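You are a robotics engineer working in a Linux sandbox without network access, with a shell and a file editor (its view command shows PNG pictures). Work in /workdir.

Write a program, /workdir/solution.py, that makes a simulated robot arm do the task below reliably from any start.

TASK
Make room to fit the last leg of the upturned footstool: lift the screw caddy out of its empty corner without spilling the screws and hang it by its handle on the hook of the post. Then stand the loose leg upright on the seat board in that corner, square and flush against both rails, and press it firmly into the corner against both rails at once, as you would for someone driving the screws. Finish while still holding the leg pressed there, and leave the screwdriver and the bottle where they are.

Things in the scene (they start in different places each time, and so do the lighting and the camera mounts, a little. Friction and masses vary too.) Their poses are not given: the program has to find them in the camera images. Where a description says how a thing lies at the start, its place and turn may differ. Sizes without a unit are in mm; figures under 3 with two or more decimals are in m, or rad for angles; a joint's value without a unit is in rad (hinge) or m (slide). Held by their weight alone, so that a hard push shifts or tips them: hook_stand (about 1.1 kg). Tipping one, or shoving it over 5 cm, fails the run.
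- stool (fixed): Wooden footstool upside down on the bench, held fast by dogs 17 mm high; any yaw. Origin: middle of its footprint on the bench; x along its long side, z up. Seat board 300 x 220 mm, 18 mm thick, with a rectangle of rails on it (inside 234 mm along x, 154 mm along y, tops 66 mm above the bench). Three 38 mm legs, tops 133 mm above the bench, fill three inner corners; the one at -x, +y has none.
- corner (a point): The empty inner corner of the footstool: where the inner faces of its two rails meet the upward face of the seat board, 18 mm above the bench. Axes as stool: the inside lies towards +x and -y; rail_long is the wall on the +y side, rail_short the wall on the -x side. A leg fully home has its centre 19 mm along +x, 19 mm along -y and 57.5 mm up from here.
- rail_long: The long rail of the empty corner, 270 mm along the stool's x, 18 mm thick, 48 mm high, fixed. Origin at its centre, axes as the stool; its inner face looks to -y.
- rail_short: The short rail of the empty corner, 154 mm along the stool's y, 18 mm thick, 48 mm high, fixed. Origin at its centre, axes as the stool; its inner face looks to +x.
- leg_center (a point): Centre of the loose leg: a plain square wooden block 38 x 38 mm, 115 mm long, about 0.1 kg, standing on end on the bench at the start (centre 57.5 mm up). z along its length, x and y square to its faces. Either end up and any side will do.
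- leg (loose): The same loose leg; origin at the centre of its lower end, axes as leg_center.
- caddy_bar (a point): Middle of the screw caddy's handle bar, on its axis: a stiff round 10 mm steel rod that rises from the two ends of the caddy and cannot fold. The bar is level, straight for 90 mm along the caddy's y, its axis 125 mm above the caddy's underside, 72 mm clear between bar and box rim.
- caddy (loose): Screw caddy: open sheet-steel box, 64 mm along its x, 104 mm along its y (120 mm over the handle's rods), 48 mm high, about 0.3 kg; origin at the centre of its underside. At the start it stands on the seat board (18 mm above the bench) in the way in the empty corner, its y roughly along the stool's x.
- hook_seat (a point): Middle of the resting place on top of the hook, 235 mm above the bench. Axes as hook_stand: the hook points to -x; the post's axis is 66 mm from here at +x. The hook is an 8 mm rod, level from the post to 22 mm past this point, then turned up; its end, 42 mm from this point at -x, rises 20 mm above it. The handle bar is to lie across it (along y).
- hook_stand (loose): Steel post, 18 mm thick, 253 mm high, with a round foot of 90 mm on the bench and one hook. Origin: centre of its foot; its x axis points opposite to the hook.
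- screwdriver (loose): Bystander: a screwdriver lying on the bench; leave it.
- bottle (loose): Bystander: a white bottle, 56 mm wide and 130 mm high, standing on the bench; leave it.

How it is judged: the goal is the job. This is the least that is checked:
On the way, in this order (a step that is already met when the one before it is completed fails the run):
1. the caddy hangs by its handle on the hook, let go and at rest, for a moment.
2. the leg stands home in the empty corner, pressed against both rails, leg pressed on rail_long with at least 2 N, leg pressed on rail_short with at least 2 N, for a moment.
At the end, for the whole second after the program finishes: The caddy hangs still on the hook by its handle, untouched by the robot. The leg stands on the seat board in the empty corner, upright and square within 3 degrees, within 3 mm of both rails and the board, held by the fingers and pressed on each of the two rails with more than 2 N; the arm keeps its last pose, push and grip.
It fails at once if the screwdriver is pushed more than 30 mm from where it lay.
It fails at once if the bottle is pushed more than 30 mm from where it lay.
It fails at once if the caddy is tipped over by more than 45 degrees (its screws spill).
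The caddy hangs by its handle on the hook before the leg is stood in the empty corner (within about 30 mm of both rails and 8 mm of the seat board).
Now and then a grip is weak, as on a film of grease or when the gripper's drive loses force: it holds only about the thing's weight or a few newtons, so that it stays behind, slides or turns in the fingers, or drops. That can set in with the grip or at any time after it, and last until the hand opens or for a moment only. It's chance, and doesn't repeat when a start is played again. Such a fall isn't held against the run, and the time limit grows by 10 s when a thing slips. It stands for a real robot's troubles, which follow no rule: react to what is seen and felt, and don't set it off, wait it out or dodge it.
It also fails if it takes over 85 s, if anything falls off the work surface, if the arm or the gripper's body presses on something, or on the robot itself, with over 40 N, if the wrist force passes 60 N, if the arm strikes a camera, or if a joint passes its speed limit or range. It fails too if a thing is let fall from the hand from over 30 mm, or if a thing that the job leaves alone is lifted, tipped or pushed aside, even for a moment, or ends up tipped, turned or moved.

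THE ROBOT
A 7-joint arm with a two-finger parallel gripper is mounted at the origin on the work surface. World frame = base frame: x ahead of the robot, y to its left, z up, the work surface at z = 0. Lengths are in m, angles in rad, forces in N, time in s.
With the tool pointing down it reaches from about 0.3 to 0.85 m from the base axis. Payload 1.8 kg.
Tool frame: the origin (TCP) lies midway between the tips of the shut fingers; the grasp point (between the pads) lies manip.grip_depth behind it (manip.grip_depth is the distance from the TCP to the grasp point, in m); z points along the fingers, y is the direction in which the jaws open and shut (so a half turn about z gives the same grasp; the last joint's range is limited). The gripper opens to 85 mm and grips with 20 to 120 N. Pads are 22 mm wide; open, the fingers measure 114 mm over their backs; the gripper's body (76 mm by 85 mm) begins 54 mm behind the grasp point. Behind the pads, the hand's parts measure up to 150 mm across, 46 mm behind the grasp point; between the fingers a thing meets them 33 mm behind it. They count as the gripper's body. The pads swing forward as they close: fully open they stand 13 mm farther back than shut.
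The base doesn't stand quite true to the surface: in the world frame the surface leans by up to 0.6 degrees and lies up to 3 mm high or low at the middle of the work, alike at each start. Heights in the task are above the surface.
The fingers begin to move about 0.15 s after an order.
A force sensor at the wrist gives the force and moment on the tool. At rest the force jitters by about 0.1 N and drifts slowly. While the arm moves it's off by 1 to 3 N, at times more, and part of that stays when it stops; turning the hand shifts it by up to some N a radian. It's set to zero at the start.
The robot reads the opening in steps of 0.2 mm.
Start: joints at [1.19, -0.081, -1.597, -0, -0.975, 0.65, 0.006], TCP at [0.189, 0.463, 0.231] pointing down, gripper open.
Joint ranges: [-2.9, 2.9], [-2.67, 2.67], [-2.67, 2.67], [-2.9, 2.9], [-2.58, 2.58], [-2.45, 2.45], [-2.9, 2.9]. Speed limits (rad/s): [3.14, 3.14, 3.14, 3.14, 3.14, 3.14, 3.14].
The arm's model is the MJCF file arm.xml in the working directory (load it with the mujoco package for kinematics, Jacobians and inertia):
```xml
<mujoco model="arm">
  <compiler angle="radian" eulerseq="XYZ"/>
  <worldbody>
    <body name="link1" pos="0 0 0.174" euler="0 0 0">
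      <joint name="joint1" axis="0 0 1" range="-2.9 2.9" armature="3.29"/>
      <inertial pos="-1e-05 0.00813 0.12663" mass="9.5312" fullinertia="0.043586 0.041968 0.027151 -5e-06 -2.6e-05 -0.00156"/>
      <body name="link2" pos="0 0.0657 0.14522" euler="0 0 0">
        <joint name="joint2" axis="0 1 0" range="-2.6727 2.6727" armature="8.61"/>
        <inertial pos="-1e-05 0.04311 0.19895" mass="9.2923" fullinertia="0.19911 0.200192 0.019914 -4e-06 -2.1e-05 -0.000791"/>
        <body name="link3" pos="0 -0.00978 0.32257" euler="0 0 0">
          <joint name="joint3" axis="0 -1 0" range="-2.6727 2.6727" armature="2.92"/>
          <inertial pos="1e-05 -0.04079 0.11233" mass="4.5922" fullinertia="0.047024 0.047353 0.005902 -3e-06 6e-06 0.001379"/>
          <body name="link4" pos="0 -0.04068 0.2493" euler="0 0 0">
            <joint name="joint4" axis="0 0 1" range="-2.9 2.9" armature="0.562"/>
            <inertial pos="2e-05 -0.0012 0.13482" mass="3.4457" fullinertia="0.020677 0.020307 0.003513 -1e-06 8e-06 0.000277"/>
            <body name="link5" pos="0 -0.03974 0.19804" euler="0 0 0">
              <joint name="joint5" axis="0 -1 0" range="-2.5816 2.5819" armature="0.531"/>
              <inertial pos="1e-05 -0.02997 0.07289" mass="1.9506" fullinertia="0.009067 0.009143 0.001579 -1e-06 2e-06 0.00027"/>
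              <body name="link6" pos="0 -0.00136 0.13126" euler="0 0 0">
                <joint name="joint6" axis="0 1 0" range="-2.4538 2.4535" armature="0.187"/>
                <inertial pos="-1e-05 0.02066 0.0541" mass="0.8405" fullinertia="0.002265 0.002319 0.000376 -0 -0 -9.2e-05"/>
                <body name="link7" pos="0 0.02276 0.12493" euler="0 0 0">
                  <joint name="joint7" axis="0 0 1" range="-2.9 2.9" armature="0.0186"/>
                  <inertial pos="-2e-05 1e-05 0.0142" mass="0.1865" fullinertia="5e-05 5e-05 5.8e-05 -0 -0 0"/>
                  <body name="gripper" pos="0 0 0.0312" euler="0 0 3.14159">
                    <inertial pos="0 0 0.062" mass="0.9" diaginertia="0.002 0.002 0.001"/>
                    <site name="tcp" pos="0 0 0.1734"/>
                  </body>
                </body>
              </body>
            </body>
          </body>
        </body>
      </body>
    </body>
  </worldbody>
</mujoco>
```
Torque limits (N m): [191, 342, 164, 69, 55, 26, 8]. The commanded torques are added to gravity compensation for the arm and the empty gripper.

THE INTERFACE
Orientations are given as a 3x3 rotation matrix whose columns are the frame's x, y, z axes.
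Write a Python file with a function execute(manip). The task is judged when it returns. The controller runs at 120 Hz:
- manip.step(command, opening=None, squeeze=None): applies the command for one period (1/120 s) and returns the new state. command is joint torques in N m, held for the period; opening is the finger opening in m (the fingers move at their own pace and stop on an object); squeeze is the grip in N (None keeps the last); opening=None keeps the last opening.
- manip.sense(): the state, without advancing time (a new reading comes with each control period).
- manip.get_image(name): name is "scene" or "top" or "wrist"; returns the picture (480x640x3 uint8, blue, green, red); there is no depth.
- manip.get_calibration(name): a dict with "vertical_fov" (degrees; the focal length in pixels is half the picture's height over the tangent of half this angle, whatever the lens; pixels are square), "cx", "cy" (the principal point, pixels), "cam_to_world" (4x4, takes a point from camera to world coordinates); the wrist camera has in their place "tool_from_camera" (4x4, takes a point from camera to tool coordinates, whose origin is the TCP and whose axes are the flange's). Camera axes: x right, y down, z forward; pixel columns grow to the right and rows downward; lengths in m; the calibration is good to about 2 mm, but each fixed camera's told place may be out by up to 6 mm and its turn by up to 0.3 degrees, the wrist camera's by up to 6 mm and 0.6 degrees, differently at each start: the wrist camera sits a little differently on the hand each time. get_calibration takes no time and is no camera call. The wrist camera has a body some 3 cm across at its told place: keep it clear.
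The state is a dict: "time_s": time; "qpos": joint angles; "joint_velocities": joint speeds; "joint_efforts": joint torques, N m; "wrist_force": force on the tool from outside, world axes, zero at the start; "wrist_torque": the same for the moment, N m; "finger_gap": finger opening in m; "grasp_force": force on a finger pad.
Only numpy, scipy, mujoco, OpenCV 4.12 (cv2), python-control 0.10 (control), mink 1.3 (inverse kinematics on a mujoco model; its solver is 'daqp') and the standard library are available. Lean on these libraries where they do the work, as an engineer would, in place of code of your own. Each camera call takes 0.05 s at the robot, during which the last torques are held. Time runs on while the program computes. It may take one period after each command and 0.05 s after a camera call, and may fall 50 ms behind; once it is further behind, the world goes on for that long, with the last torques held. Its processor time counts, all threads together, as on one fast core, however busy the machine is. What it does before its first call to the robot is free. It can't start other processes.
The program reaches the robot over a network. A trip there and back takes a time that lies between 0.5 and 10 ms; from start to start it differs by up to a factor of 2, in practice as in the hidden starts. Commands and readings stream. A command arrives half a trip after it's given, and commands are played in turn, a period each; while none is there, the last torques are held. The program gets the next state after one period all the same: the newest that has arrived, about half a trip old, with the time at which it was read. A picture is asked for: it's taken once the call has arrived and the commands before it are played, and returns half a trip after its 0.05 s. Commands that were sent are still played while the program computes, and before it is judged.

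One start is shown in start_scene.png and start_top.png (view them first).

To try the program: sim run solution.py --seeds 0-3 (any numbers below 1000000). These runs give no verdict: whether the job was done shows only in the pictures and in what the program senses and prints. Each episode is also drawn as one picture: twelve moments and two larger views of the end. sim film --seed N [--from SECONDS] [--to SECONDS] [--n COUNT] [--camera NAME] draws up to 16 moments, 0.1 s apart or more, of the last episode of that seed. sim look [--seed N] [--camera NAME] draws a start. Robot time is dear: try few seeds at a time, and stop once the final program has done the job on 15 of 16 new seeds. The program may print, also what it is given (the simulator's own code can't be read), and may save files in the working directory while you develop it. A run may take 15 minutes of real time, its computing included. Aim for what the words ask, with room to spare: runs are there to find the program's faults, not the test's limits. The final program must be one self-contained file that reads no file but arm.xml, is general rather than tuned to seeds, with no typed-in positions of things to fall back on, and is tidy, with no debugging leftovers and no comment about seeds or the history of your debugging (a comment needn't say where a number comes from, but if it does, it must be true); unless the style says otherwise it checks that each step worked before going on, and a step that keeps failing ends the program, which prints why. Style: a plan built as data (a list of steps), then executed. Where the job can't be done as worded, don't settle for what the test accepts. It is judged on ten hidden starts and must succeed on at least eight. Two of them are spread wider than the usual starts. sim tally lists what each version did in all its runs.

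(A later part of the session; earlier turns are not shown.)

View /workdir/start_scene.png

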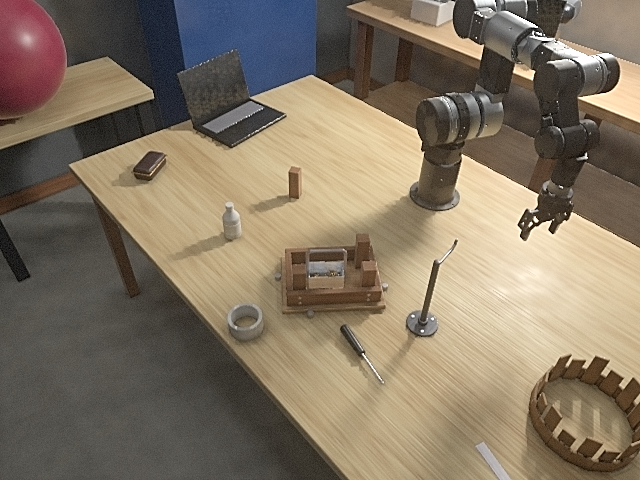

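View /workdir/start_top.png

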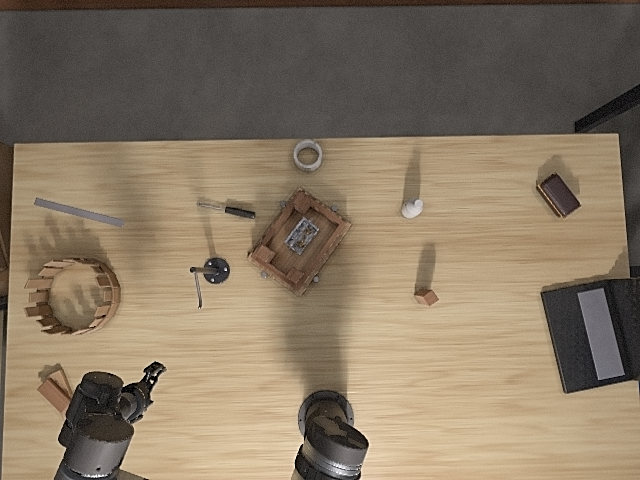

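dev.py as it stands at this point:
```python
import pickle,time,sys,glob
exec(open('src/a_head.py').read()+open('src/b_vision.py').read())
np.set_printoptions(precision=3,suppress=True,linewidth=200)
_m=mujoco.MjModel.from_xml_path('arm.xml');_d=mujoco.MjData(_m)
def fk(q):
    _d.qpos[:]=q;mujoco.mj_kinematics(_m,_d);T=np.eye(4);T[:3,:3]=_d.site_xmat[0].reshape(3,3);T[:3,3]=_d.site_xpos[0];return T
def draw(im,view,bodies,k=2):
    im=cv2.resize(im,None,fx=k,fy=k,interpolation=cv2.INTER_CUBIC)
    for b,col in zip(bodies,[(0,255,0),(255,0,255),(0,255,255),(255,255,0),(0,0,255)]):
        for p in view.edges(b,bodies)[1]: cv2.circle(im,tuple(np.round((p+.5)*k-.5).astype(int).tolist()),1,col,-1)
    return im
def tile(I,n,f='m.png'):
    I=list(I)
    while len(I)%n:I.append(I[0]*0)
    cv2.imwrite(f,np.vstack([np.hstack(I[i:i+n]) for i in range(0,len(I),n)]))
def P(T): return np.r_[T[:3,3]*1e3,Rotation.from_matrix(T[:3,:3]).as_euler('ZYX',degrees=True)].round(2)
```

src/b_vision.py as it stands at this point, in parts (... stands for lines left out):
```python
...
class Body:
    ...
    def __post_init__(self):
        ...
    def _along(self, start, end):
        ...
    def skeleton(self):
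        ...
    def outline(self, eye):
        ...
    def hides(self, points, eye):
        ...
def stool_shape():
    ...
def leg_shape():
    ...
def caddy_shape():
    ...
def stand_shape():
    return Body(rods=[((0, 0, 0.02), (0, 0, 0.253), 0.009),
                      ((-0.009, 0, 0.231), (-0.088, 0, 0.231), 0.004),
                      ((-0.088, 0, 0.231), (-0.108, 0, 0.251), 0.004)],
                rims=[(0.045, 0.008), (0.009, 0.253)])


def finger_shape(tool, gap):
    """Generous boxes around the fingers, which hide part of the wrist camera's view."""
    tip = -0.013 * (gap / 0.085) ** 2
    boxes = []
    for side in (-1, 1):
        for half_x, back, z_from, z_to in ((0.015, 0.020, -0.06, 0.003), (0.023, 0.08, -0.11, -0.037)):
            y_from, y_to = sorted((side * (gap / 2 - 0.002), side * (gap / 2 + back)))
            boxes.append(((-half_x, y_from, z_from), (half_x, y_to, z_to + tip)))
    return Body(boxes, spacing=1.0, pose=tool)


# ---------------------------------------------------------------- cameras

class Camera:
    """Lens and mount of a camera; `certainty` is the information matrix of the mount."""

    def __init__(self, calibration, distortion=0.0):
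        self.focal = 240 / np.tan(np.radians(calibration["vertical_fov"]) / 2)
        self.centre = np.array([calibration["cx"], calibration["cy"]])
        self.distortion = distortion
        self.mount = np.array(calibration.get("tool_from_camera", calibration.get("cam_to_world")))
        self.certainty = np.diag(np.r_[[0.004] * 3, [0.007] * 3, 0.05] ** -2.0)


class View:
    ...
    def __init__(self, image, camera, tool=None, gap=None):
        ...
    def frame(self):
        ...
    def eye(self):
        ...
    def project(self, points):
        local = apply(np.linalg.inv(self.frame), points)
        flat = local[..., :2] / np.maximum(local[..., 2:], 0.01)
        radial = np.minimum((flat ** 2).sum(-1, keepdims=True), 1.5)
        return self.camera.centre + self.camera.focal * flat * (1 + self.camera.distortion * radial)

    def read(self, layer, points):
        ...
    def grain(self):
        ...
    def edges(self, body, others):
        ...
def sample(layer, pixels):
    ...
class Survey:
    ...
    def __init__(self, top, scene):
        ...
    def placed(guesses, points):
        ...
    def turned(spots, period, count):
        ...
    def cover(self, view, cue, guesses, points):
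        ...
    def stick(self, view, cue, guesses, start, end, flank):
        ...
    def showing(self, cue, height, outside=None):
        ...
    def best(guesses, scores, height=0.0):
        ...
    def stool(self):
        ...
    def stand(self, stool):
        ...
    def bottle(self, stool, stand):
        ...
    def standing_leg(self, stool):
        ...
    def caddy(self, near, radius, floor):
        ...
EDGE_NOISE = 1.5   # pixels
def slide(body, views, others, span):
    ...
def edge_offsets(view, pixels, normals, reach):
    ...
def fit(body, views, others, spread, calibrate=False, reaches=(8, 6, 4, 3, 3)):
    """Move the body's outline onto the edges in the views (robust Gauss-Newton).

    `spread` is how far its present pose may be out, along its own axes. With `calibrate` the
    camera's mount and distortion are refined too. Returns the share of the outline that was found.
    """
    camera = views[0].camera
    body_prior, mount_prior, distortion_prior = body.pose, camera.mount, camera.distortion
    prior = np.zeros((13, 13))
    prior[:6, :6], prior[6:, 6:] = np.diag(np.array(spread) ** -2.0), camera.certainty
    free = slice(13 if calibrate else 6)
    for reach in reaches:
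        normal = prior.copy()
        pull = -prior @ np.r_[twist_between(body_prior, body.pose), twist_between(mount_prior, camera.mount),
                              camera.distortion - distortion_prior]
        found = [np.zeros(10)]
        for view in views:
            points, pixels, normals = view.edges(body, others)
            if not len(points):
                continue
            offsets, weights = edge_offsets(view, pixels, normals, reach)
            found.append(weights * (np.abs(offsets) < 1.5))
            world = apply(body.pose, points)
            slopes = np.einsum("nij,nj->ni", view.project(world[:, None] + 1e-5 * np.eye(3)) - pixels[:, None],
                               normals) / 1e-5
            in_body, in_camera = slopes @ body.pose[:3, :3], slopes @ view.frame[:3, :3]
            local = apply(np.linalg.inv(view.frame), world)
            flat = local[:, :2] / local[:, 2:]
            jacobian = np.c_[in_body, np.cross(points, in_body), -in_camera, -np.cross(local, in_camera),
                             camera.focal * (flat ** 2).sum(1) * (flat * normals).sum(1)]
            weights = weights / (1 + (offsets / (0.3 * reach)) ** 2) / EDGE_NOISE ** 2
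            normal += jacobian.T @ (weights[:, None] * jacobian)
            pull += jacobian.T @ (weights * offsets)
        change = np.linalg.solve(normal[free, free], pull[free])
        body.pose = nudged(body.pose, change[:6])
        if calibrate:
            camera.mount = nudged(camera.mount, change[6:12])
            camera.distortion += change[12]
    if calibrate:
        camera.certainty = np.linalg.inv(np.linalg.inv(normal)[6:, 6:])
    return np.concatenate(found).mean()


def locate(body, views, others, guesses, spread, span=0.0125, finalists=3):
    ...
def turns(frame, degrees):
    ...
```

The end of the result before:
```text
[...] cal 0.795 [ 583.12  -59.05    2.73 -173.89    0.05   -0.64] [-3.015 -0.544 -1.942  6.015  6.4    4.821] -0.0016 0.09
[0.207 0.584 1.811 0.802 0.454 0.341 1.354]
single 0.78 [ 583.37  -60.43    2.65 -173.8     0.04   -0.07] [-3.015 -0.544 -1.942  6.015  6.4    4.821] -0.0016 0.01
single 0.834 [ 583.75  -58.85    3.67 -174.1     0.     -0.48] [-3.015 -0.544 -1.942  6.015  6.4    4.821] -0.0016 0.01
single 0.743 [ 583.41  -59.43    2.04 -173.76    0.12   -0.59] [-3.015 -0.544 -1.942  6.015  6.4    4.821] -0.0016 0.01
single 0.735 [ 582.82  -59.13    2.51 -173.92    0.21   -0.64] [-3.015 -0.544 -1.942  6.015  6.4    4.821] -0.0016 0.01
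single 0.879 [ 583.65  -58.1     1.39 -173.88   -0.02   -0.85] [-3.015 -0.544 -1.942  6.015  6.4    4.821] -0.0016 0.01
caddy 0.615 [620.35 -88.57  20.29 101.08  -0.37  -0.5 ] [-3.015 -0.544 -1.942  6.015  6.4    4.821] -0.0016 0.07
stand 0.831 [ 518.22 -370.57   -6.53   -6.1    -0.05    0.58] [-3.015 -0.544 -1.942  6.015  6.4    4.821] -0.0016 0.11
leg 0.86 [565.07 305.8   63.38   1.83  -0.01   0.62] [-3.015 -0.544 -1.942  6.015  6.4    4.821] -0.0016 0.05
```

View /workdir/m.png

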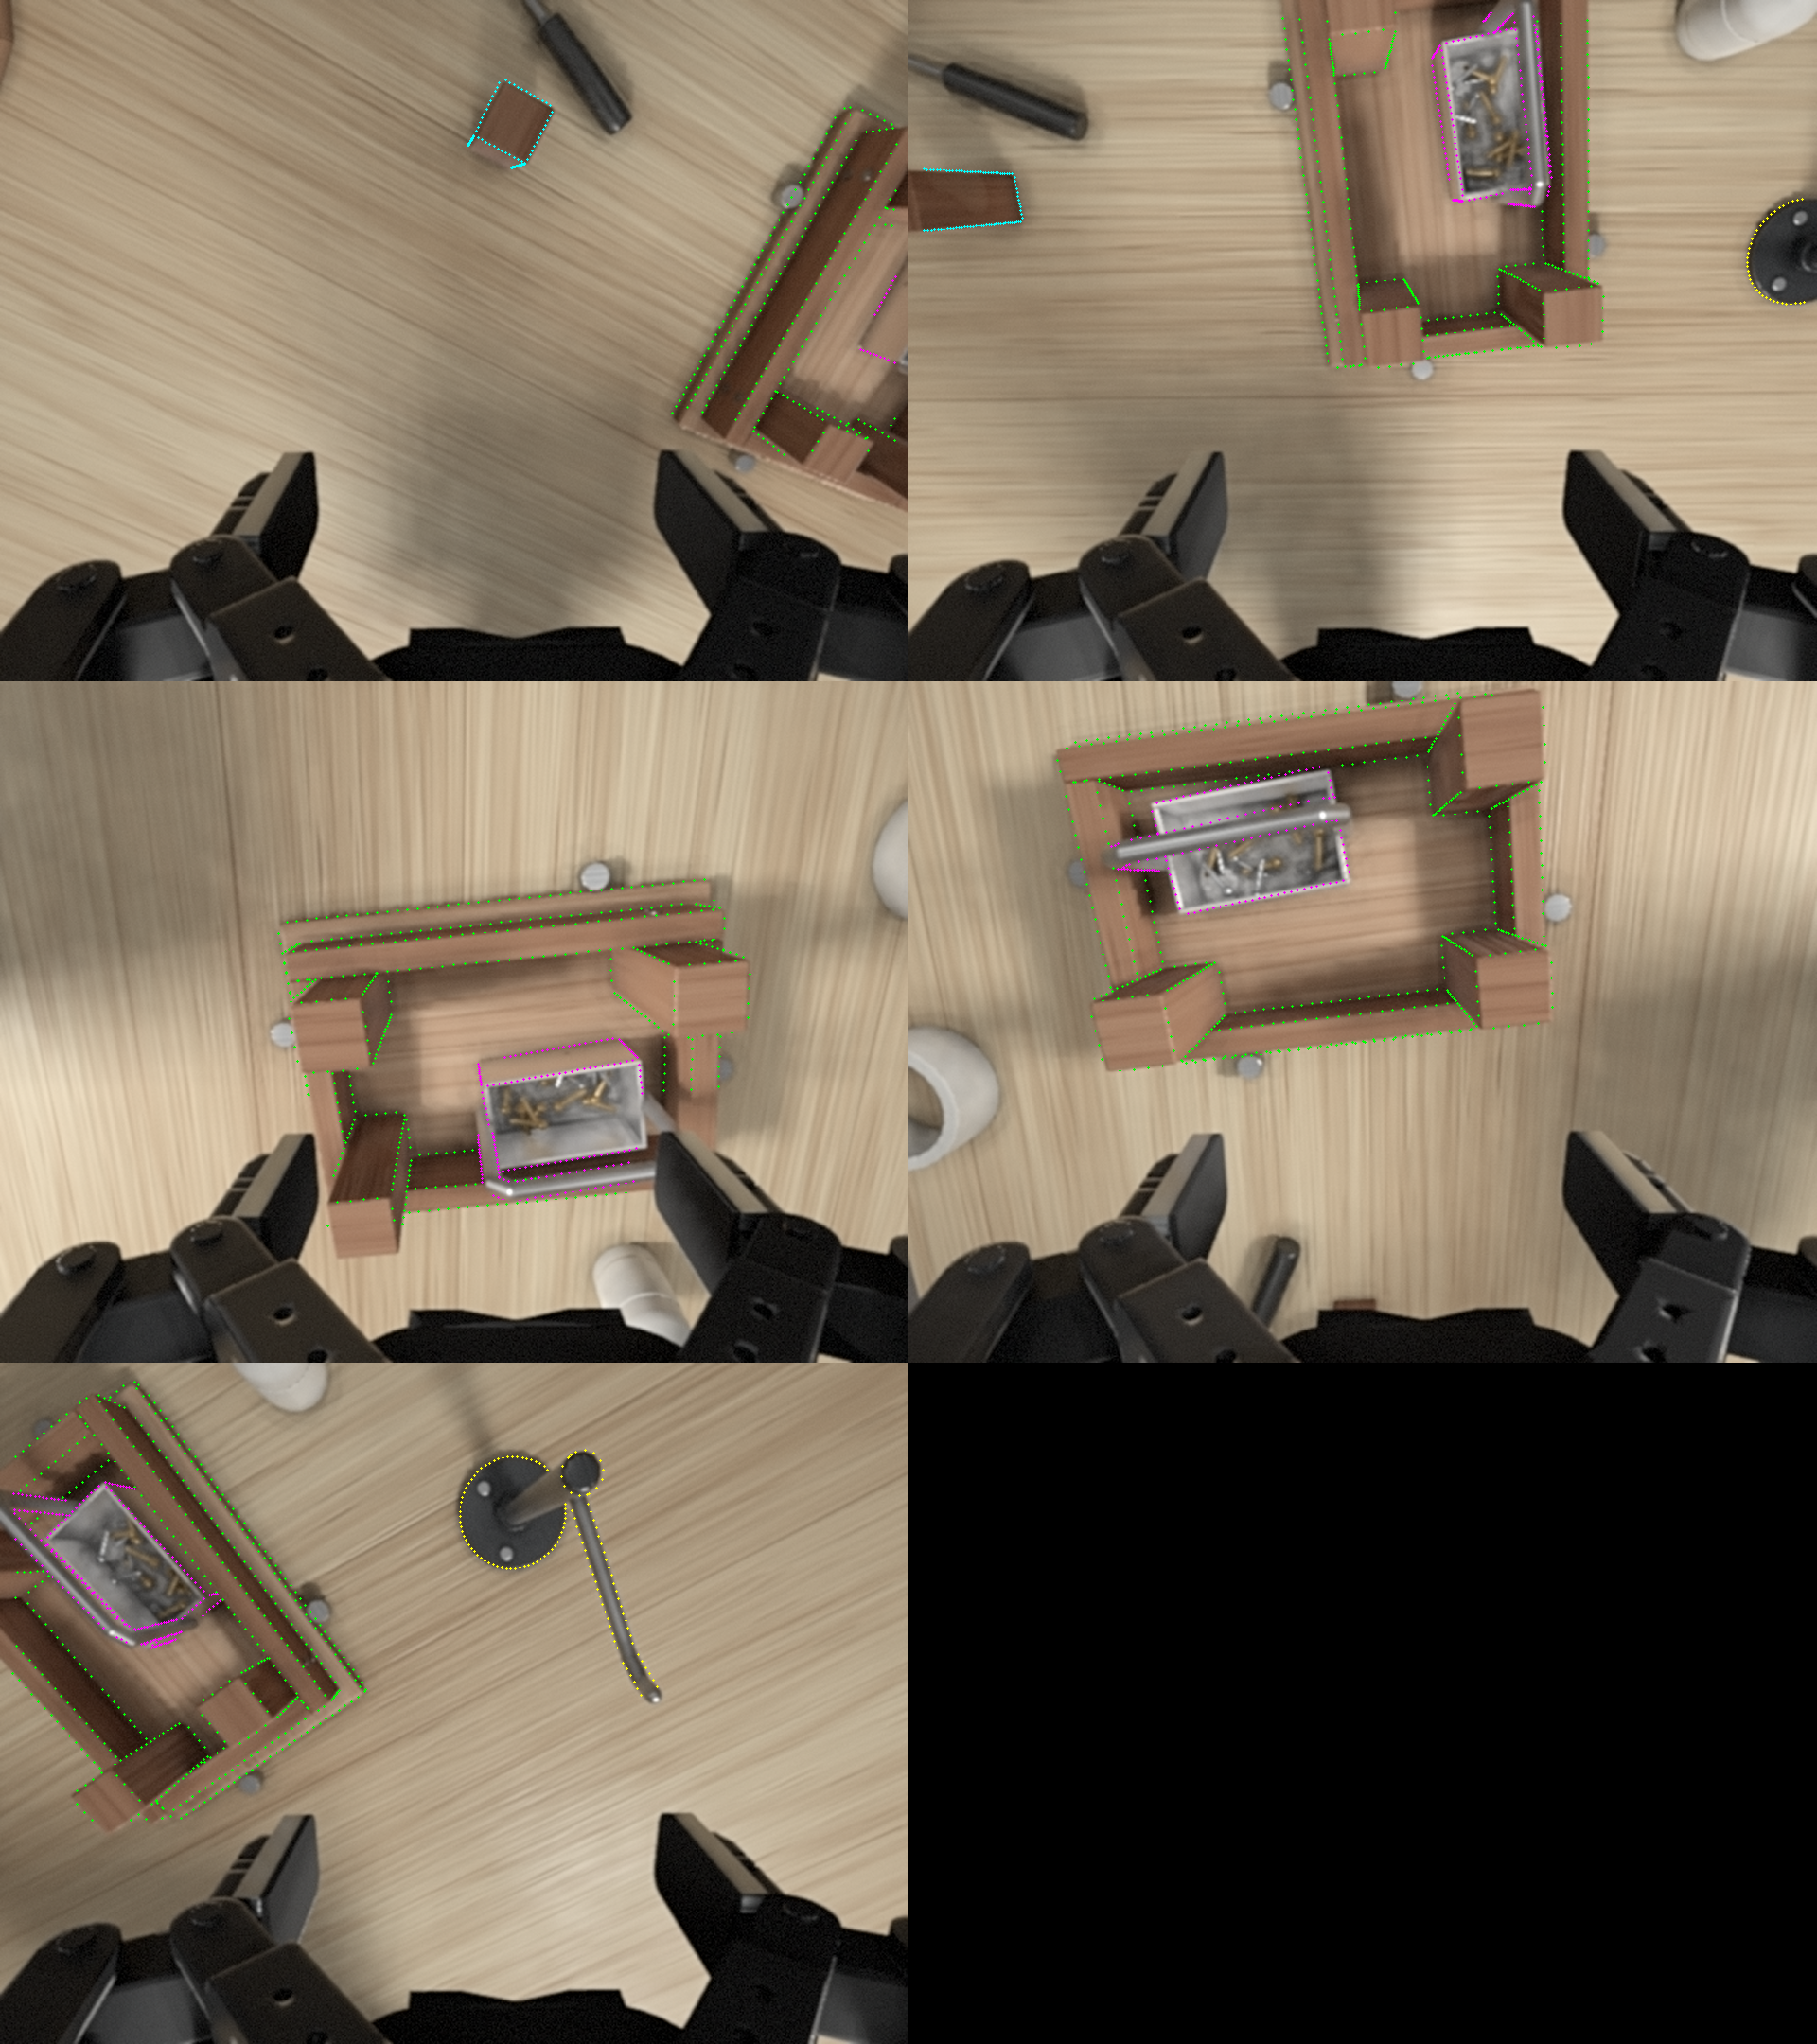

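```bash
cd /workdir; python - <<'E'
s=open('src/b_vision.py').read()
def R(a,b):
    global s
    assert a in s,a
    s=s.replace(a,b)
R(", distortion=0.0","");R("        self.distortion = distortion\n","");R(", [0.007] * 3, 0.05]",", [0.007] * 3]")
R('''        flat = local[..., :2] / np.maximum(local[..., 2:], 0.01)
        radial = np.minimum((flat ** 2).sum(-1, keepdims=True), 1.5)
        return self.camera.centre + self.camera.focal * flat * (1 + self.camera.distortion * radial)
''','''        return self.camera.centre + self.camera.focal * local[..., :2] / np.maximum(local[..., 2:], 0.01)
''')
R("mount and distortion are","mount is")
R(", distortion_prior = body.pose, camera.mount, camera.distortion"," = body.pose, camera.mount")
R("(13, 13)","(12, 12)");R("13 if","12 if")
R(''',
                              camera.distortion - distortion_prior]''',"]")
R("            flat = local[:, :2] / local[:, 2:]\n","")
R(''',
                             camera.focal * (flat ** 2).sum(1) * (flat * normals).sum(1)]''',"]")
R("change[6:12])\n            camera.distortion += change[12]","change[6:])")
R('''def finger_shape''','''def bottle_shape():
    return Body([((-0.026, -0.026, 0), (0.026, 0.026, 0.130))])


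def finger_shape''')
open('src/b_vision.py','w').write(s)
E
cat > src/c_arm.py <<'E'


# ---------------------------------------------------------------- the arm

@dataclass(frozen=True)
class Pace:
    speed: float
    acceleration: float
    turn_speed: float
    turn_acceleration: float

    def duration(self, distance, angle):
        """Time of a minimum-jerk move that keeps within this pace."""
        return max(0.3, 1.875 * distance / self.speed, np.sqrt(5.77 * distance / self.acceleration),
                   1.875 * angle / self.turn_speed, np.sqrt(5.77 * angle / self.turn_acceleration))


BRISK, LOADED, CAREFUL = Pace(0.8, 2.5, 2.3, 8.0), Pace(0.5, 1.2, 1.8, 5.0), Pace(0.15, 0.8, 1.0, 3.0)


class Arm:
    """Joint servo with friction compensation, Cartesian moves and the gripper."""

    STIFFNESS = np.array([2200, 4500, 1800, 280, 260, 110, 12.0])
    DAMPING = np.array([130, 260, 100, 16, 14, 5.5, 0.55])
    DRY_FRICTION = np.array([7.9, 15.5, 9.7, 2.7, 2.5, 0.93, 0.36])
    VISCOUS_FRICTION = np.array([5.4, 6.2, 4.6, 1.2, 1.2, 0.4, 0.2])
    POSTURE = np.array([0, 0.1, -1.5, 0, -0.95, 0.6, 0])
    MAX_JOINT_SPEED = 2.3

    def __init__(self, manip):
        self.manip = manip
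        self.model = mujoco.MjModel.from_xml_path("arm.xml")
        self.model.opt.gravity[:] = 0
        self.data = mujoco.MjData(self.model)
        self.ik = mink.Configuration(self.model)
        self.goal = mink.FrameTask("tcp", "site", 1.0, 0.5)
        self.posture = mink.PostureTask(self.model, cost=[1e-4, 2e-3, 2e-3, 4e-3, 2e-3, 2e-3, 1e-5])
        self.posture.set_target(self.POSTURE)
        self.friction, self.integral = self.DRY_FRICTION.copy(), np.zeros(7)
        self.opening, self.squeeze = 0.085, 40.0
        self.state = manip.sense()
        self.target = np.array(self.state["qpos"])
        self.force, self.tare_force = np.zeros(3), np.zeros(3)

    @property
    def time(self):
        return self.state["time_s"]

    @property
    def gap(self):
        return self.state["finger_gap"]

    @property
    def tool(self):
        return self.forward(self.state["qpos"])

    @property
    def felt(self):
        """The smoothed force on the tool since the last tare."""
        return self.force - self.tare_force

    def forward(self, joints):
        self.ik.update(joints)
        return self.ik.get_transform_frame_to_world("tcp", "site").as_matrix()

    def inverse(self, frame, joints, rounds=3):
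        self.ik.update(joints)
        self.goal.set_target(mink.SE3.from_matrix(frame))
        for _ in range(rounds):
            self.ik.integrate_inplace(mink.solve_ik(self.ik, [self.goal, self.posture], 1.0, "daqp", 1e-6), 1.0)
        return self.ik.q.copy()

    def push_torques(self, force, point):
        """Joint torques with which the hand exerts a force at a world point."""
        jacobian = np.zeros((3, 7))
        self.ik.update(self.state["qpos"])
        mujoco.mj_jac(self.model, self.ik.data, jacobian, None, point, self.model.body("gripper").id)
        return jacobian.T @ force

    def send(self, torques):
        self.state = self.manip.step(torques, opening=self.opening, squeeze=self.squeeze)
        self.force += 0.35 * (self.state["wrist_force"] - self.force)

    def servo(self, joints, speeds=0.0, accelerations=0.0, extra=0.0):
        self.target = joints
        self.data.qpos[:], self.data.qvel[:], self.data.qacc[:] = joints, speeds, accelerations
        mujoco.mj_inverse(self.model, self.data)
        error = joints - speeds * DT - self.state["qpos"]
        spring = self.STIFFNESS * error
        # While a joint turns, its lag corrects the friction estimate; while it creeps, the integral.
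        turning = np.abs(speeds) > 0.06
        self.friction = np.clip(self.friction + 2 * DT * spring * np.sign(speeds) * turning,
                                0.5 * self.DRY_FRICTION, 1.6 * self.DRY_FRICTION)
        self.integral = np.clip(self.integral + 5 * DT * spring, -1.5 * self.DRY_FRICTION, 1.5 * self.DRY_FRICTION)
        friction = self.friction * np.where(turning, 1.0, 0.85) * np.tanh((speeds + 15 * error) / 0.005)
        self.send(self.data.qfrc_inverse + spring + self.DAMPING * (speeds - self.state["joint_velocities"])
                  + friction + self.VISCOUS_FRICTION * speeds + self.integral + extra)

    def wait(self, seconds, until=lambda: False):
        for _ in range(round(seconds / DT)):
            self.servo(self.target)
            if until():
                return True
        return False

    def settle(self):
        self.wait(0.5, lambda: np.abs(self.state["joint_velocities"]).max() < 0.006
                  and (np.abs(self.target - self.state["qpos"]) < np.r_[[0.0005] * 3, [0.0015] * 3, 0.004]).all())

    def rest(self):
        """Come to a stop and leave the arm to its own friction, for pictures and computing."""
        self.settle()
        self.send(np.zeros(7))

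    def tare(self):
        self.settle()
        readings = []
        for _ in range(12):
            self.servo(self.target)
            readings.append(self.state["wrist_force"])
        self.tare_force = np.mean(readings, axis=0)

    @staticmethod
    def coordinates(frame):
        """Position, yaw, pitch and roll from pointing down; the yaw is one the last joint can reach."""
        yaw, pitch, roll = Rotation.from_matrix(frame[:3, :3] * [1, -1, -1]).as_euler("ZYX")
        bearing = heading(frame[:, 3])
        return np.r_[frame[:3, 3], bearing + wrap(yaw - bearing), pitch, roll]

    def trajectory(self, waypoints, pace):
        """A joint spline along straight, slightly overlapping minimum-jerk moves."""
        knots = np.array([self.coordinates(frame) for frame in (self.forward(self.target), *waypoints)])
        changes = np.diff(knots, axis=0)
        spans = np.array([pace.duration(np.linalg.norm(c[:3]), np.linalg.norm(c[3:])) for c in changes])
        starts = np.r_[0, np.cumsum(spans[:-1] - 0.3 * np.minimum(spans[:-1], spans[1:]))]
        total = starts[-1] + spans[-1]
        times = np.linspace(0, total, max(8, round(total / 0.06)))
        phase = np.clip((times[:, None] - starts) / spans, 0, 1)
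        path = [self.target]
        for x, y, z, yaw, pitch, roll in knots[0] + smooth_step(phase) @ changes:
            frame = pose((x, y, z), yaw, pitch, roll + np.pi)
            path.append(self.inverse(frame, path[-1]))
            miss = np.abs(twist_between(frame, self.forward(path[-1])))
            require(miss[:3].max() < 0.002 and miss[3:].max() < 0.02, "the move is out of reach")
        path = np.array(path[1:])
        path += np.outer(1 - smooth_step(times / total), self.target - path[0])
        stretch = max(1.0, np.abs(np.gradient(path, times, axis=0)).max() / self.MAX_JOINT_SPEED)
        return CubicSpline(times * stretch, path, bc_type="clamped")

    def move(self, *waypoints, pace=BRISK, alarm=lambda: None):
        """Go through the waypoints. If alarm() gives a reason, brake on the path and fail with it."""
        spline = self.trajectory(waypoints, pace)
        clock, rate, reason = 0.0, 1.0, None
        while clock < spline.x[-1] and rate > 0:
            braking = 3.0 / pace.speed if reason else 0.0
            self.servo(spline(clock), rate * spline(clock, 1),
                       rate ** 2 * spline(clock, 2) - braking * spline(clock, 1))
            reason = reason or alarm()
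            rate -= braking * DT
            clock += rate * DT
        self.settle()
        require(not reason, reason)

    def feel_down(self, distance, threshold, speed=0.012):
        """Sink slowly until something pushes up by `threshold`; returns whether it did."""
        start = self.forward(self.target)
        for depth in np.arange(0, distance, speed * DT):
            joints = self.inverse(shifted(start, -depth * UP), self.target, rounds=1)
            self.servo(joints, np.clip((joints - self.target) / DT, -0.1, 0.1))
            if self.felt[2] > threshold:
                return True
        return False

    def set_fingers(self, opening, squeeze=None):
        """Order the fingers to an opening and wait until they have stopped."""
        self.opening, self.squeeze = opening, squeeze or self.squeeze
        self.wait(0.25)
        for _ in range(15):
            before = self.gap
            self.wait(0.08)
            if abs(self.gap - before) < 0.0003:
                break


def smooth_step(phase):
    return phase ** 3 * (10 - 15 * phase + 6 * phase ** 2)
E
cat > src/d_job.py <<'E'


# ---------------------------------------------------------------- the job

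TRAVEL_HEIGHT = 0.31      # fingertips pass over the post
CARRY_FLOOR = 0.160       # a carried thing's underside passes over the stool's legs and the bottle
BAR_GRIP_OFFSET = 0.023   # the pads hold the bar beside its middle, which is left for the hook
LEG_GRIP_DEPTH = 0.023    # grasp point below the leg's top
RAIL_PUSH, BOARD_PUSH = 10.0, 5.0   # N
RESTING = (0.01, 0.01, 0.003, 0.004, 0.004, 0.1)   # pose spread of a thing that stands on a known surface
GOOD_FIT = 0.4


class Job:
    """What is known about the scene, and the actions that the plan is made of."""

    def __init__(self, manip):
        self.stool, self.caddy, self.stand = stool_shape(), caddy_shape(), stand_shape()
        self.leg, self.bottle = leg_shape(), bottle_shape()
        self.bodies = [self.stool, self.caddy, self.stand, self.leg, self.bottle]
        self.manip, self.arm = manip, Arm(manip)
        self.cameras = {name: Camera(manip.get_calibration(name)) for name in ("top", "scene", "wrist")}
        self.held = self.in_hand = self.held_gap = None
        self.caddy_views = []

    # ------------------------------------------------------------ looking

    def survey(self):
        self.arm.rest()
        return Survey(*(View(self.manip.get_image(name), self.cameras[name]) for name in ("top", "scene")))

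    def snap(self):
        return View(self.manip.get_image("wrist"), self.cameras["wrist"], self.arm.tool, self.arm.gap)

    def look(self):
        self.arm.rest()
        return self.snap()

    def look_at(self, point, height, yaw, aside=0.0, ahead=0.02):
        """A wrist view with the camera above a point, or ahead or aside of it, and the TCP at a height."""
        offset = apply(pose(yaw=yaw), (ahead - self.cameras["wrist"].mount[0, 3], aside, 0))
        self.travel(hand_pose(np.r_[point[:2], height] + offset, yaw))
        return self.look()

    def on_bench(self, frame):
        """A level pose, set on the bench as that leans under the stool."""
        x, y, _ = apply(np.linalg.inv(self.stool.pose), frame[:3, 3])
        return self.stool.pose @ pose((x, y, frame[2, 3]), yaw_of(frame) - yaw_of(self.stool.pose))

    # ------------------------------------------------------------ moving

    def clearance(self, tool, opening, ignore=None):
        """Room between the hand, taken as a set of balls, and the known things."""
        finger = opening / 2 + 0.006
        balls = np.array([(0, side * y, z, r) for side in (-1, 1) for y, z, r in (
            (finger, -0.012, 0.013), (finger, -0.035, 0.015), (0.05, -0.07, 0.027), (0.02, -0.11, 0.045))]
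            + [(*self.cameras["wrist"].mount[:3, 3], 0.03)])
        points = np.concatenate([body.skeleton() for body in self.bodies if body is not ignore])
        return (cdist(apply(tool, balls[:, :3]), points).min(1) - balls[:, 3]).min()

    def choose(self, tools, opening, ignore):
        """Of equivalent hand poses, one with room around it that needs little turning."""
        def cost(tool):
            twist = wrap(heading(tool[:, 3]) - yaw_of(tool))
            return (200 * max(0.0, 0.03 - self.clearance(tool, opening, ignore)) + 100 * (abs(twist) > 2.6)
                    + abs(twist - self.arm.target[6]) + 0.3 * abs(twist))
        return min(tools, key=cost)

    def travel(self, goal):
        """Take the empty hand to a pose, over the top of everything if the straight way is tight."""
        start = self.arm.tool
        line = np.linspace(self.arm.coordinates(start), self.arm.coordinates(goal), 20)
        if min(self.clearance(hand_pose(c[:3], *c[3:5]), self.arm.opening) for c in line) > 0.035:
            self.arm.move(goal)
        else:
            self.arm.move(*(shifted(end, (TRAVEL_HEIGHT - end[2, 3]) * UP)
                            for end in (start, goal) if end[2, 3] < TRAVEL_HEIGHT - 0.002), goal)

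    def bump_alarm(self, limit=10.0):
        before = self.arm.force.copy()
        return lambda: (np.linalg.norm(self.arm.force - before) > limit and "the hand ran into something"
                        or self.slip_alarm())

    def slip_alarm(self):
        return self.held and self.arm.gap < self.held_gap - 0.004 and "it slipped out of the fingers"

    def at_grasp(self, frame):
        """The tool pose that puts the grasp point at a frame."""
        return frame @ pose((0, 0, self.manip.grip_depth))

    def placing(self, frame):
        """The tool pose that puts the held thing at a frame."""
        return frame @ np.linalg.inv(self.in_hand)

    def grip(self, body, tool, width, opening, squeeze):
        self.arm.opening = opening
        self.travel(tool @ pose((0, 0, -0.075)))
        self.arm.move(tool, pace=CAREFUL, alarm=self.bump_alarm())
        self.arm.set_fingers(0.0, squeeze)
        require(abs(self.arm.gap - width) < 0.004, f"the fingers closed to {self.arm.gap * 1000:.0f} mm")
        self.held, self.held_gap = body, self.arm.gap
        self.in_hand = np.linalg.solve(self.arm.tool, body.pose)

    def let_go(self):
        self.arm.set_fingers(min(self.arm.gap + 0.026, 0.085))
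        self.held = None

    def see_held(self, view=None):
        """Measure how the held thing sits in the fingers; returns how far it has moved there."""
        view, body = view or self.look(), self.held
        expected = view.carrier @ self.in_hand
        pivot = view.carrier @ pose((0, 0, -self.manip.grip_depth))
        guesses = [pivot @ pose((0, 0, drop), pitch=pitch) @ np.linalg.solve(pivot, expected)
                   for drop, pitch in product((0, 0.006, 0.012, 0.02), np.radians(range(-16, 17, 4)))]
        spread = (0.004, 0.004, 0.004, 0.04, 0.04, 0.04)
        body.pose = expected
        found = fit(body, [view], [self.stool], spread, reaches=(6, 4, 3, 3))
        if found < 0.5:
            found = locate(body, [view], [self.stool], guesses, spread, span=0.005)
        moved = twist_between(expected, body.pose)
        note("held", found, moved * 1000)
        require(found > 0.3, "it no longer sits in the fingers as it did")
        self.in_hand = np.linalg.solve(view.carrier, body.pose)
        return moved

    def carry(self, goal, radius):
        """Take the held thing, `radius` wide, to a tool pose, going round the post and what hangs on it."""
        start = self.arm.tool
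        ends = [(tool @ self.in_hand)[:2, 3] for tool in (start, goal)]
        tall = np.concatenate([body.skeleton() for body in (self.stand, self.caddy) if body is not self.held])
        across = np.cross(UP, unit(np.r_[ends[1] - ends[0], 0]))

        def cost(detour):
            via = np.mean(ends, axis=0) + detour * across[:2]
            route = np.r_[np.linspace(ends[0], via, 15), np.linspace(via, ends[1], 15)]
            return (100 * max(0.0, radius + 0.02 - cdist(route, tall[:, :2]).min()) + abs(detour)
                    + 100 * max(0.0, 0.27 - np.linalg.norm(route, axis=1).min()))

        detour = min(0.05 * np.arange(-5, 6), key=cost)
        middle = (self.arm.coordinates(start) + self.arm.coordinates(goal)) / 2
        via = [hand_pose(middle[:3] + detour * across, *middle[3:5])] if detour else []
        self.arm.move(*via, goal, pace=LOADED, alarm=self.slip_alarm)

    # ------------------------------------------------------------ finding things

    def find_things(self):
        survey = self.survey()
        self.stool.pose, score = survey.stool()
        require(score > 0.5, "the stool is not to be seen")
        self.stand.pose, score = survey.stand(self.stool.pose)
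        require(score > 1.0, "the post is not to be seen")
        self.leg.pose, score = survey.standing_leg(self.stool.pose)
        require(score > 1.5, "the loose leg is not to be seen")
        self.caddy.pose, _ = survey.caddy(self.stool.pose[:3, 3], 0.1, BOARD_TOP)
        self.bottle.pose, _ = survey.bottle(self.stool.pose, self.stand.pose)

    def measure_stool(self):
        """Views with the hand turned three ways give the stool's pose and the wrist camera's mount."""
        centre = self.stool.pose[:3, 3]
        views = [self.look_at(centre, height, heading(centre) + turn, aside, 0.04)
                 for turn, height, aside in ((1.4, 0.31, 0.06), (0.0, 0.39, 0.0), (-1.4, 0.31, 0.06))]
        spread = (0.01, 0.01, 0.003, 0.006, 0.006, 0.1)
        locate(self.stool, views, [self.caddy], turns(self.stool.pose, (-4, 0, 4, 176, 180, 184)), spread, 0.02)
        camera = self.cameras["wrist"]
        told, trials = (camera.mount, camera.certainty), []
        for self.stool.pose in turns(pose((*self.stool.pose[:2, 3], 0), yaw_of(self.stool.pose)), (0, 180)):
            found = fit(self.stool, views, [self.caddy], spread, True, (12, 10, 8, 6, 5, 4, 3, 3, 3))
            trials.append((found, self.stool.pose, camera.mount, camera.certainty))
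            camera.mount, camera.certainty = told
        worse, better = sorted(trials, key=lambda trial: trial[0])
        note("stool", worse[0], better[0], twist_between(told[0], better[2]) * 1000)
        require(better[0] > max(GOOD_FIT, worse[0] + 0.03), "the stool's outline does not fit")
        _, self.stool.pose, camera.mount, camera.certainty = better
        self.caddy_views = views

    def measure_hook(self):
        foot = self.stand.pose[:3, 3]
        views = [self.look_at(foot, 0.40, heading(foot), -0.05 * np.sign(foot[1]))]
        self.stand.pose = self.on_bench(self.stand.pose)
        slide(self.stand, views, [], 0.035)
        locate(self.stand, views, [], turns(self.stand.pose, range(0, 360, 4)), RESTING, 0.0075)
        middle = apply(self.stand.pose, HOOK_SEAT / 1.5)
        views += [self.look_at(middle, TRAVEL_HEIGHT, heading(foot), side * 0.08 * np.sign(foot[1]))
                  for side in (1, -1)]
        found = locate(self.stand, views, [self.stool], turns(self.stand.pose, (-2, 0, 2)), RESTING, 0.005)
        note("stand", found)
        require(found > GOOD_FIT, "the hook's outline does not fit")

    # ------------------------------------------------------------ the caddy

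    def bar_grip(self):
        grips = [self.at_grasp(self.caddy.pose @ hand_pose(BAR - (0, side * BAR_GRIP_OFFSET, 0), side * np.pi / 2))
                 for side in (-1, 1)]
        return self.choose(grips, 0.04, self.caddy)

    def find_caddy(self):
        found = locate(self.caddy, self.caddy_views, [self.stool],
                       turns(self.on_bench(self.caddy.pose), range(-12, 13, 4)), RESTING, 0.0175)
        note("caddy", found)
        require(found > GOOD_FIT, "the caddy's outline does not fit")

    def grip_caddy(self):
        self.grip(self.caddy, self.bar_grip(), 2 * BAR_RADIUS, 0.04, 80.0)

    def lift(self):
        tool = self.arm.tool
        rise = CARRY_FLOOR - self.held.skeleton()[:, 2].min()
        self.arm.move(shifted(tool, rise * UP), pace=LOADED, alarm=self.slip_alarm)
        self.see_held()

    def hanging(self, out=0.0, up=0.0):
        """The tool pose that puts the bar on the hook's seat, or out from and above it."""
        seated = self.stand.pose @ pose(HOOK_SEAT + (-out, 0, BAR_RADIUS + up) - BAR)
        return self.choose([self.placing(frame) for frame in turns(seated, (0, 180))], 0.01, self.caddy)

    def bring_caddy_to_hook(self):
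        self.carry(self.hanging(0.115, 0.042), 0.065)
        self.see_held()

    def hang_caddy(self):
        self.arm.move(self.hanging(0, 0.042), self.hanging(0, 0.007), pace=LOADED, alarm=self.slip_alarm)
        self.arm.tare()
        require(self.arm.feel_down(0.016, 2.0), "the bar did not meet the hook")
        self.caddy.pose = self.arm.tool @ self.in_hand
        note("bar on seat", (apply(np.linalg.solve(self.stand.pose, self.caddy.pose), BAR) - HOOK_SEAT) * 1000)
        self.let_go()
        self.arm.move(shifted(self.arm.tool, (TRAVEL_HEIGHT - self.arm.tool[2, 3]) * UP), pace=LOADED)

    def check_caddy_hangs(self):
        self.arm.wait(0.3)
        found = locate(self.caddy, [self.look()], [self.stand], [self.caddy.pose], (0.01, 0.01, 0.003, 0.1, 0.1, 0.1))
        miss = apply(np.linalg.solve(self.stand.pose, self.caddy.pose), BAR) - HOOK_SEAT
        note("hangs", found, miss * 1000)
        require(found > 0.3 and np.linalg.norm(miss) < 0.035, "the caddy is not on the hook")

    # ------------------------------------------------------------ the leg

    def find_leg(self):
        self.arm.opening = 0.085
        centre = self.leg.pose[:3, 3]
        side = np.sign(np.cross(centre, self.arm.tool[:3, 3])[2])
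        views = [self.look_at(centre, height, heading(centre), side * aside, 0.04)
                 for height, aside in ((0.25, 0.1), (0.2, -0.06))]
        found = locate(self.leg, views, [self.stool], turns(self.on_bench(self.leg.pose), range(0, 90, 8)),
                       RESTING, 0.025)
        note("leg", found)
        require(found > GOOD_FIT, "the leg's outline does not fit")

    def grip_leg(self):
        grips = [self.at_grasp(frame @ hand_pose((0, 0, LEG_LENGTH / 2 - LEG_GRIP_DEPTH), 0))
                 for frame in turns(self.leg.pose, range(0, 360, 90))]
        self.grip(self.leg, self.choose(grips, 0.062, self.leg), LEG_SIDE, 0.062, 120.0)

    def standing(self, out=0.0, up=0.0):
        """The tool pose that puts the leg home, or out from both rails and above the board."""
        homes = turns(self.stool.pose @ pose(LEG_HOME), range(0, 360, 90))
        tool = self.choose([self.placing(frame) for frame in homes], LEG_SIDE, self.leg)
        return shifted(tool, self.stool.pose[:3, :3] @ (out, -out, up))

    def bring_leg_to_corner(self):
        self.carry(self.standing(0.008, CARRY_FLOOR - BOARD_TOP), 0.075)
        self.see_held()

    def lower_leg(self):
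        self.arm.move(self.standing(0.008, 0.065), pace=LOADED, alarm=self.slip_alarm)
        self.arm.move(self.standing(0.005, 0.006), pace=CAREFUL, alarm=self.bump_alarm(7.0))
        self.arm.tare()
        require(self.arm.feel_down(0.015, 2.5), "the leg did not meet the board")
        note("on board", self.leg_miss() * 1000)
        self.arm.move(shifted(self.arm.tool, 0.001 * UP))

    def leg_miss(self):
        """Shift and turn of the held leg from its home, along the stool's axes."""
        home = self.stool.pose @ pose(LEG_HOME)
        return min((twist_between(home, frame) for frame in turns(self.arm.tool @ self.in_hand, range(0, 360, 90))),
                   key=lambda twist: abs(twist[5]))

    def press_leg(self):
        arm = self.arm
        inward = self.stool.pose[:3, :3] * [-1, 1, -1]   # towards rail_short, rail_long and the board
        start = arm.forward(arm.target)
        contact = apply(self.stool.pose, (*LEG_HOME[:2], RAIL_TOP - 0.015))
        arm.tare()
        advance, load = np.zeros(3), np.zeros(3)

        def push(wanted):
            pressed = -arm.felt @ inward
            load[:] += 0.08 * (pressed - load)
            speed = np.clip(0.0015 * (wanted - pressed), -0.006, 0.006) * (wanted > 0)
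            advance[:] += speed * DT
            joints = arm.inverse(shifted(start, inward @ advance), arm.target, rounds=1)
            arm.servo(joints, np.clip((joints - arm.target) / DT, -0.05, 0.05),
                      extra=arm.push_torques(inward @ load, contact))
            return pressed

        for wanted, seconds in (((3, 3, 0), 4), ((3, 3, 4), 1.5)):
            for _ in range(round(seconds / DT)):
                if (push(np.array(wanted)) > 0.7 * np.array(wanted) - 9 * (np.array(wanted) == 0)).all():
                    break
            note("touch", -arm.felt @ inward, self.leg_miss() * 1000)
        for share in np.clip(np.arange(0.3, 2.5, DT), 0, 1):
            push(np.array([RAIL_PUSH * share, RAIL_PUSH * share, BOARD_PUSH]))
        note("pressed", -arm.felt @ inward, self.leg_miss() * 1000)
        torques = arm.push_torques(inward @ (RAIL_PUSH, RAIL_PUSH, BOARD_PUSH), contact)
        for _ in range(150):
            arm.send(torques)
        self.see_held(self.snap())
        note("final", -arm.felt @ inward, self.leg_miss() * 1000)


# ---------------------------------------------------------------- the plan

def execute(manip):
    cv2.setNumThreads(1)
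    job = Job(manip)
    for action in (Job.find_things, Job.measure_stool, Job.measure_hook, Job.find_caddy, Job.grip_caddy, Job.lift,
                   Job.bring_caddy_to_hook, Job.hang_caddy, Job.check_caddy_hangs, Job.find_leg, Job.grip_leg, Job.lift,
                   Job.bring_leg_to_corner, Job.lower_leg, Job.press_leg):
        action(job)
E
cat > src/z_debug.py <<'E'


import pickle as _pk, traceback as _tb, time as _time
np.set_printoptions(precision=2,suppress=True,linewidth=200)
_L={'steps':[],'ims':[],'marks':[]}
def _now(): return _L['steps'][-1][1]['time_s'] if _L['steps'] else 0
def _P(T): return np.r_[T[:3,3]*1e3,Rotation.from_matrix(T[:3,:3]).as_euler('ZYX',degrees=True)].round(1)
def note(*a): print('   %.2f'%_now(),*[round(float(x),3) if isinstance(x,(float,np.floating)) else x for x in a])
class _M:
    def __init__(s,m): s.m=m;s.grip_depth=m.grip_depth;s.sense=m.sense;s.get_calibration=m.get_calibration
    def step(s,t,**k):
        if 'hack' in globals(): k=hack(k)
        r=s.m.step(t,**k);_L['steps'].append((t,r,_J.arm.target));return r
    def get_image(s,n):
        im=s.m.get_image(n);_L['ims'].append((n,im,_J.arm.state));return im
_init=Job.__init__
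def _i(s,m):
    global _J;_J=s;_init(s,m)
Job.__init__=_i
_fit=fit
def fit(body,views,*a,**k):
    r=_fit(body,views,*a,**k);return r
_loc=locate
def _mark(): _L['marks'].append((len(_L['ims']),[b.pose for b in _J.bodies],_J.cameras['wrist'].mount))
_note=note
def note(*a): _note(*a);_mark()
_ft=Job.find_things
_ex=execute
def execute(manip):
    try: _ex(_M(manip))
    except Exception: print(_tb.format_exc()[-900:])
    finally:
        print('end %.1f'%_now(),'fric',_J.arm.friction/_J.arm.DRY_FRICTION,'stool',_P(_J.stool.pose),'stand',_P(_J.stand.pose))
        S=_L.pop('steps');_L['log']={k:np.array([s[1][k] for s in S]) for k in S[0][1]};_L['log']['tau']=np.array([s[0] for s in S]);_L['log']['ref']=np.array([s[2] for s in S])
        _L['cal']={n:manip.get_calibration(n) for n in('scene','top','wrist')}
        f='data/r_%05d.pkl'%(abs(_L['cal']['top']['cam_to_world'][0][3])*1e9%1e5);print('LOG',f)
        _pk.dump(_L,open(f,'wb'))
E
cat > go.sh <<'E'
#!/bin/bash
# usage: go.sh seeds [extra debug file]
cd /workdir; cat src/[a-d]_*.py src/z_debug.py $2 > trial.py
sim run trial.py --seeds $1 > out.txt; cat out.txt >> all_out.txt
python - <<'P'
import re,os
s=None
for l in open('out.txt'):
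    m=re.match(r'seed (\d+):',l)
    if m:s=m[1]
    m=re.search(r'LOG (\S+)',l)
    if m: os.rename(m[1],f'data/s{s}.pkl')
    else: print(l.rstrip().replace('(forces smoothed over 0.04 s; joint_speed as a share of its limit)',''))
P
E
cat > plot.py <<'E'
from dev import *
import matplotlib;matplotlib.use('Agg');import matplotlib.pyplot as plt
L=pickle.load(open(f'data/s{sys.argv[1]}.pkl','rb'))['log'];t=L['time_s'];k=(t>float(sys.argv[2]))&(t<float(sys.argv[3]));t=t[k];L={n:v[k] for n,v in L.items()}
X=np.array([fk(q)[:3,3] for q in L['qpos']]);Xr=np.array([fk(q)[:3,3] for q in L['ref']])
f,a=plt.subplots(7,1,figsize=(16,15),sharex=True)
for ax,(n,y) in zip(a,[('qerr',(L['ref']-L['qpos'])*1e3),('xerr',(Xr-X)*1e3),('x',(X-X[-1])*1e3),('F',L['wrist_force']),('M',L['wrist_torque']),('gap,grip',np.c_[L['finger_gap']*1e3,L['grasp_force']]),('tau',L['tau'])]):
    ax.plot(t,y,lw=.8);ax.set_ylabel(n);ax.grid()
a[0].legend('1234567');plt.tight_layout();plt.savefig('p.png',dpi=90)
E
chmod +x go.sh; time ./go.sh 0; python plot.py 0 0 99
```

View /workdir/p.png

```text
seed 0: ran (36.33 s, 0.62 s of it while the program computed)
  peaks : {'wrist_N': 33.1, 'joint_speed': 0.74}
  printed:
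       4.49 stool 0.783 0.856 [-1.75 -2.13 -0.01  2.55  4.02  1.83]
       8.10 stand 0.672
       8.10 caddy 0.768
       12.13 held 0.791 [-1.33  0.99 -3.88 -0.14 -0.32 -0.55]
       14.22 held 0.832 [-0.47  0.34  0.79  5.03  0.29 -1.17]
       16.16 bar on seat [ 0.66 -0.65  6.55]
       17.79 hangs 0.828 [1.14 2.94 7.31]
       20.69 leg 0.59
       24.20 held 0.9 [-2.55 -0.85 -4.81 11.67 -5.37  8.47]
       26.04 held 0.9 [-0.   -0.08 -0.41 -2.34 -1.53  5.64]
       29.18 on board [ 5.64 -4.85 -7.4  -0.37 -1.63 -0.62]
       31.36 touch [4.24 2.11 1.13] [ 3.46 -0.46 -6.25 -1.23 -3.08 -0.36]
       31.52 touch [6.08 2.29 2.93] [ 3.43 -0.19 -6.47 -0.96 -2.29 -0.53]
       33.72 pressed [10.04  9.97  2.9 ] [ 3.22  2.22 -7.28  1.62  2.1   1.01]
       34.97 held 0.801 [ 0.05 -0.02  0.54  1.57  5.12  6.12]
       34.97 final [10.22  9.46  2.88] [ 3.17  2.23 -6.74  0.17 -3.06  7.19]
    end 35.0 fric [1.27 0.92 1.07 1.   1.02 1.12 1.07] stool [ 583.   -59.2    0.3 -173.7   -0.    -0.4] stand [ 516.9 -368.8   -3.4   -6.     0.2    0.8]
seed 0 drawn, picture: /workdir/pics/film_15_0.png
1 run

real	0m27.853s
user	0m0.040s
sys	0m0.010s
```

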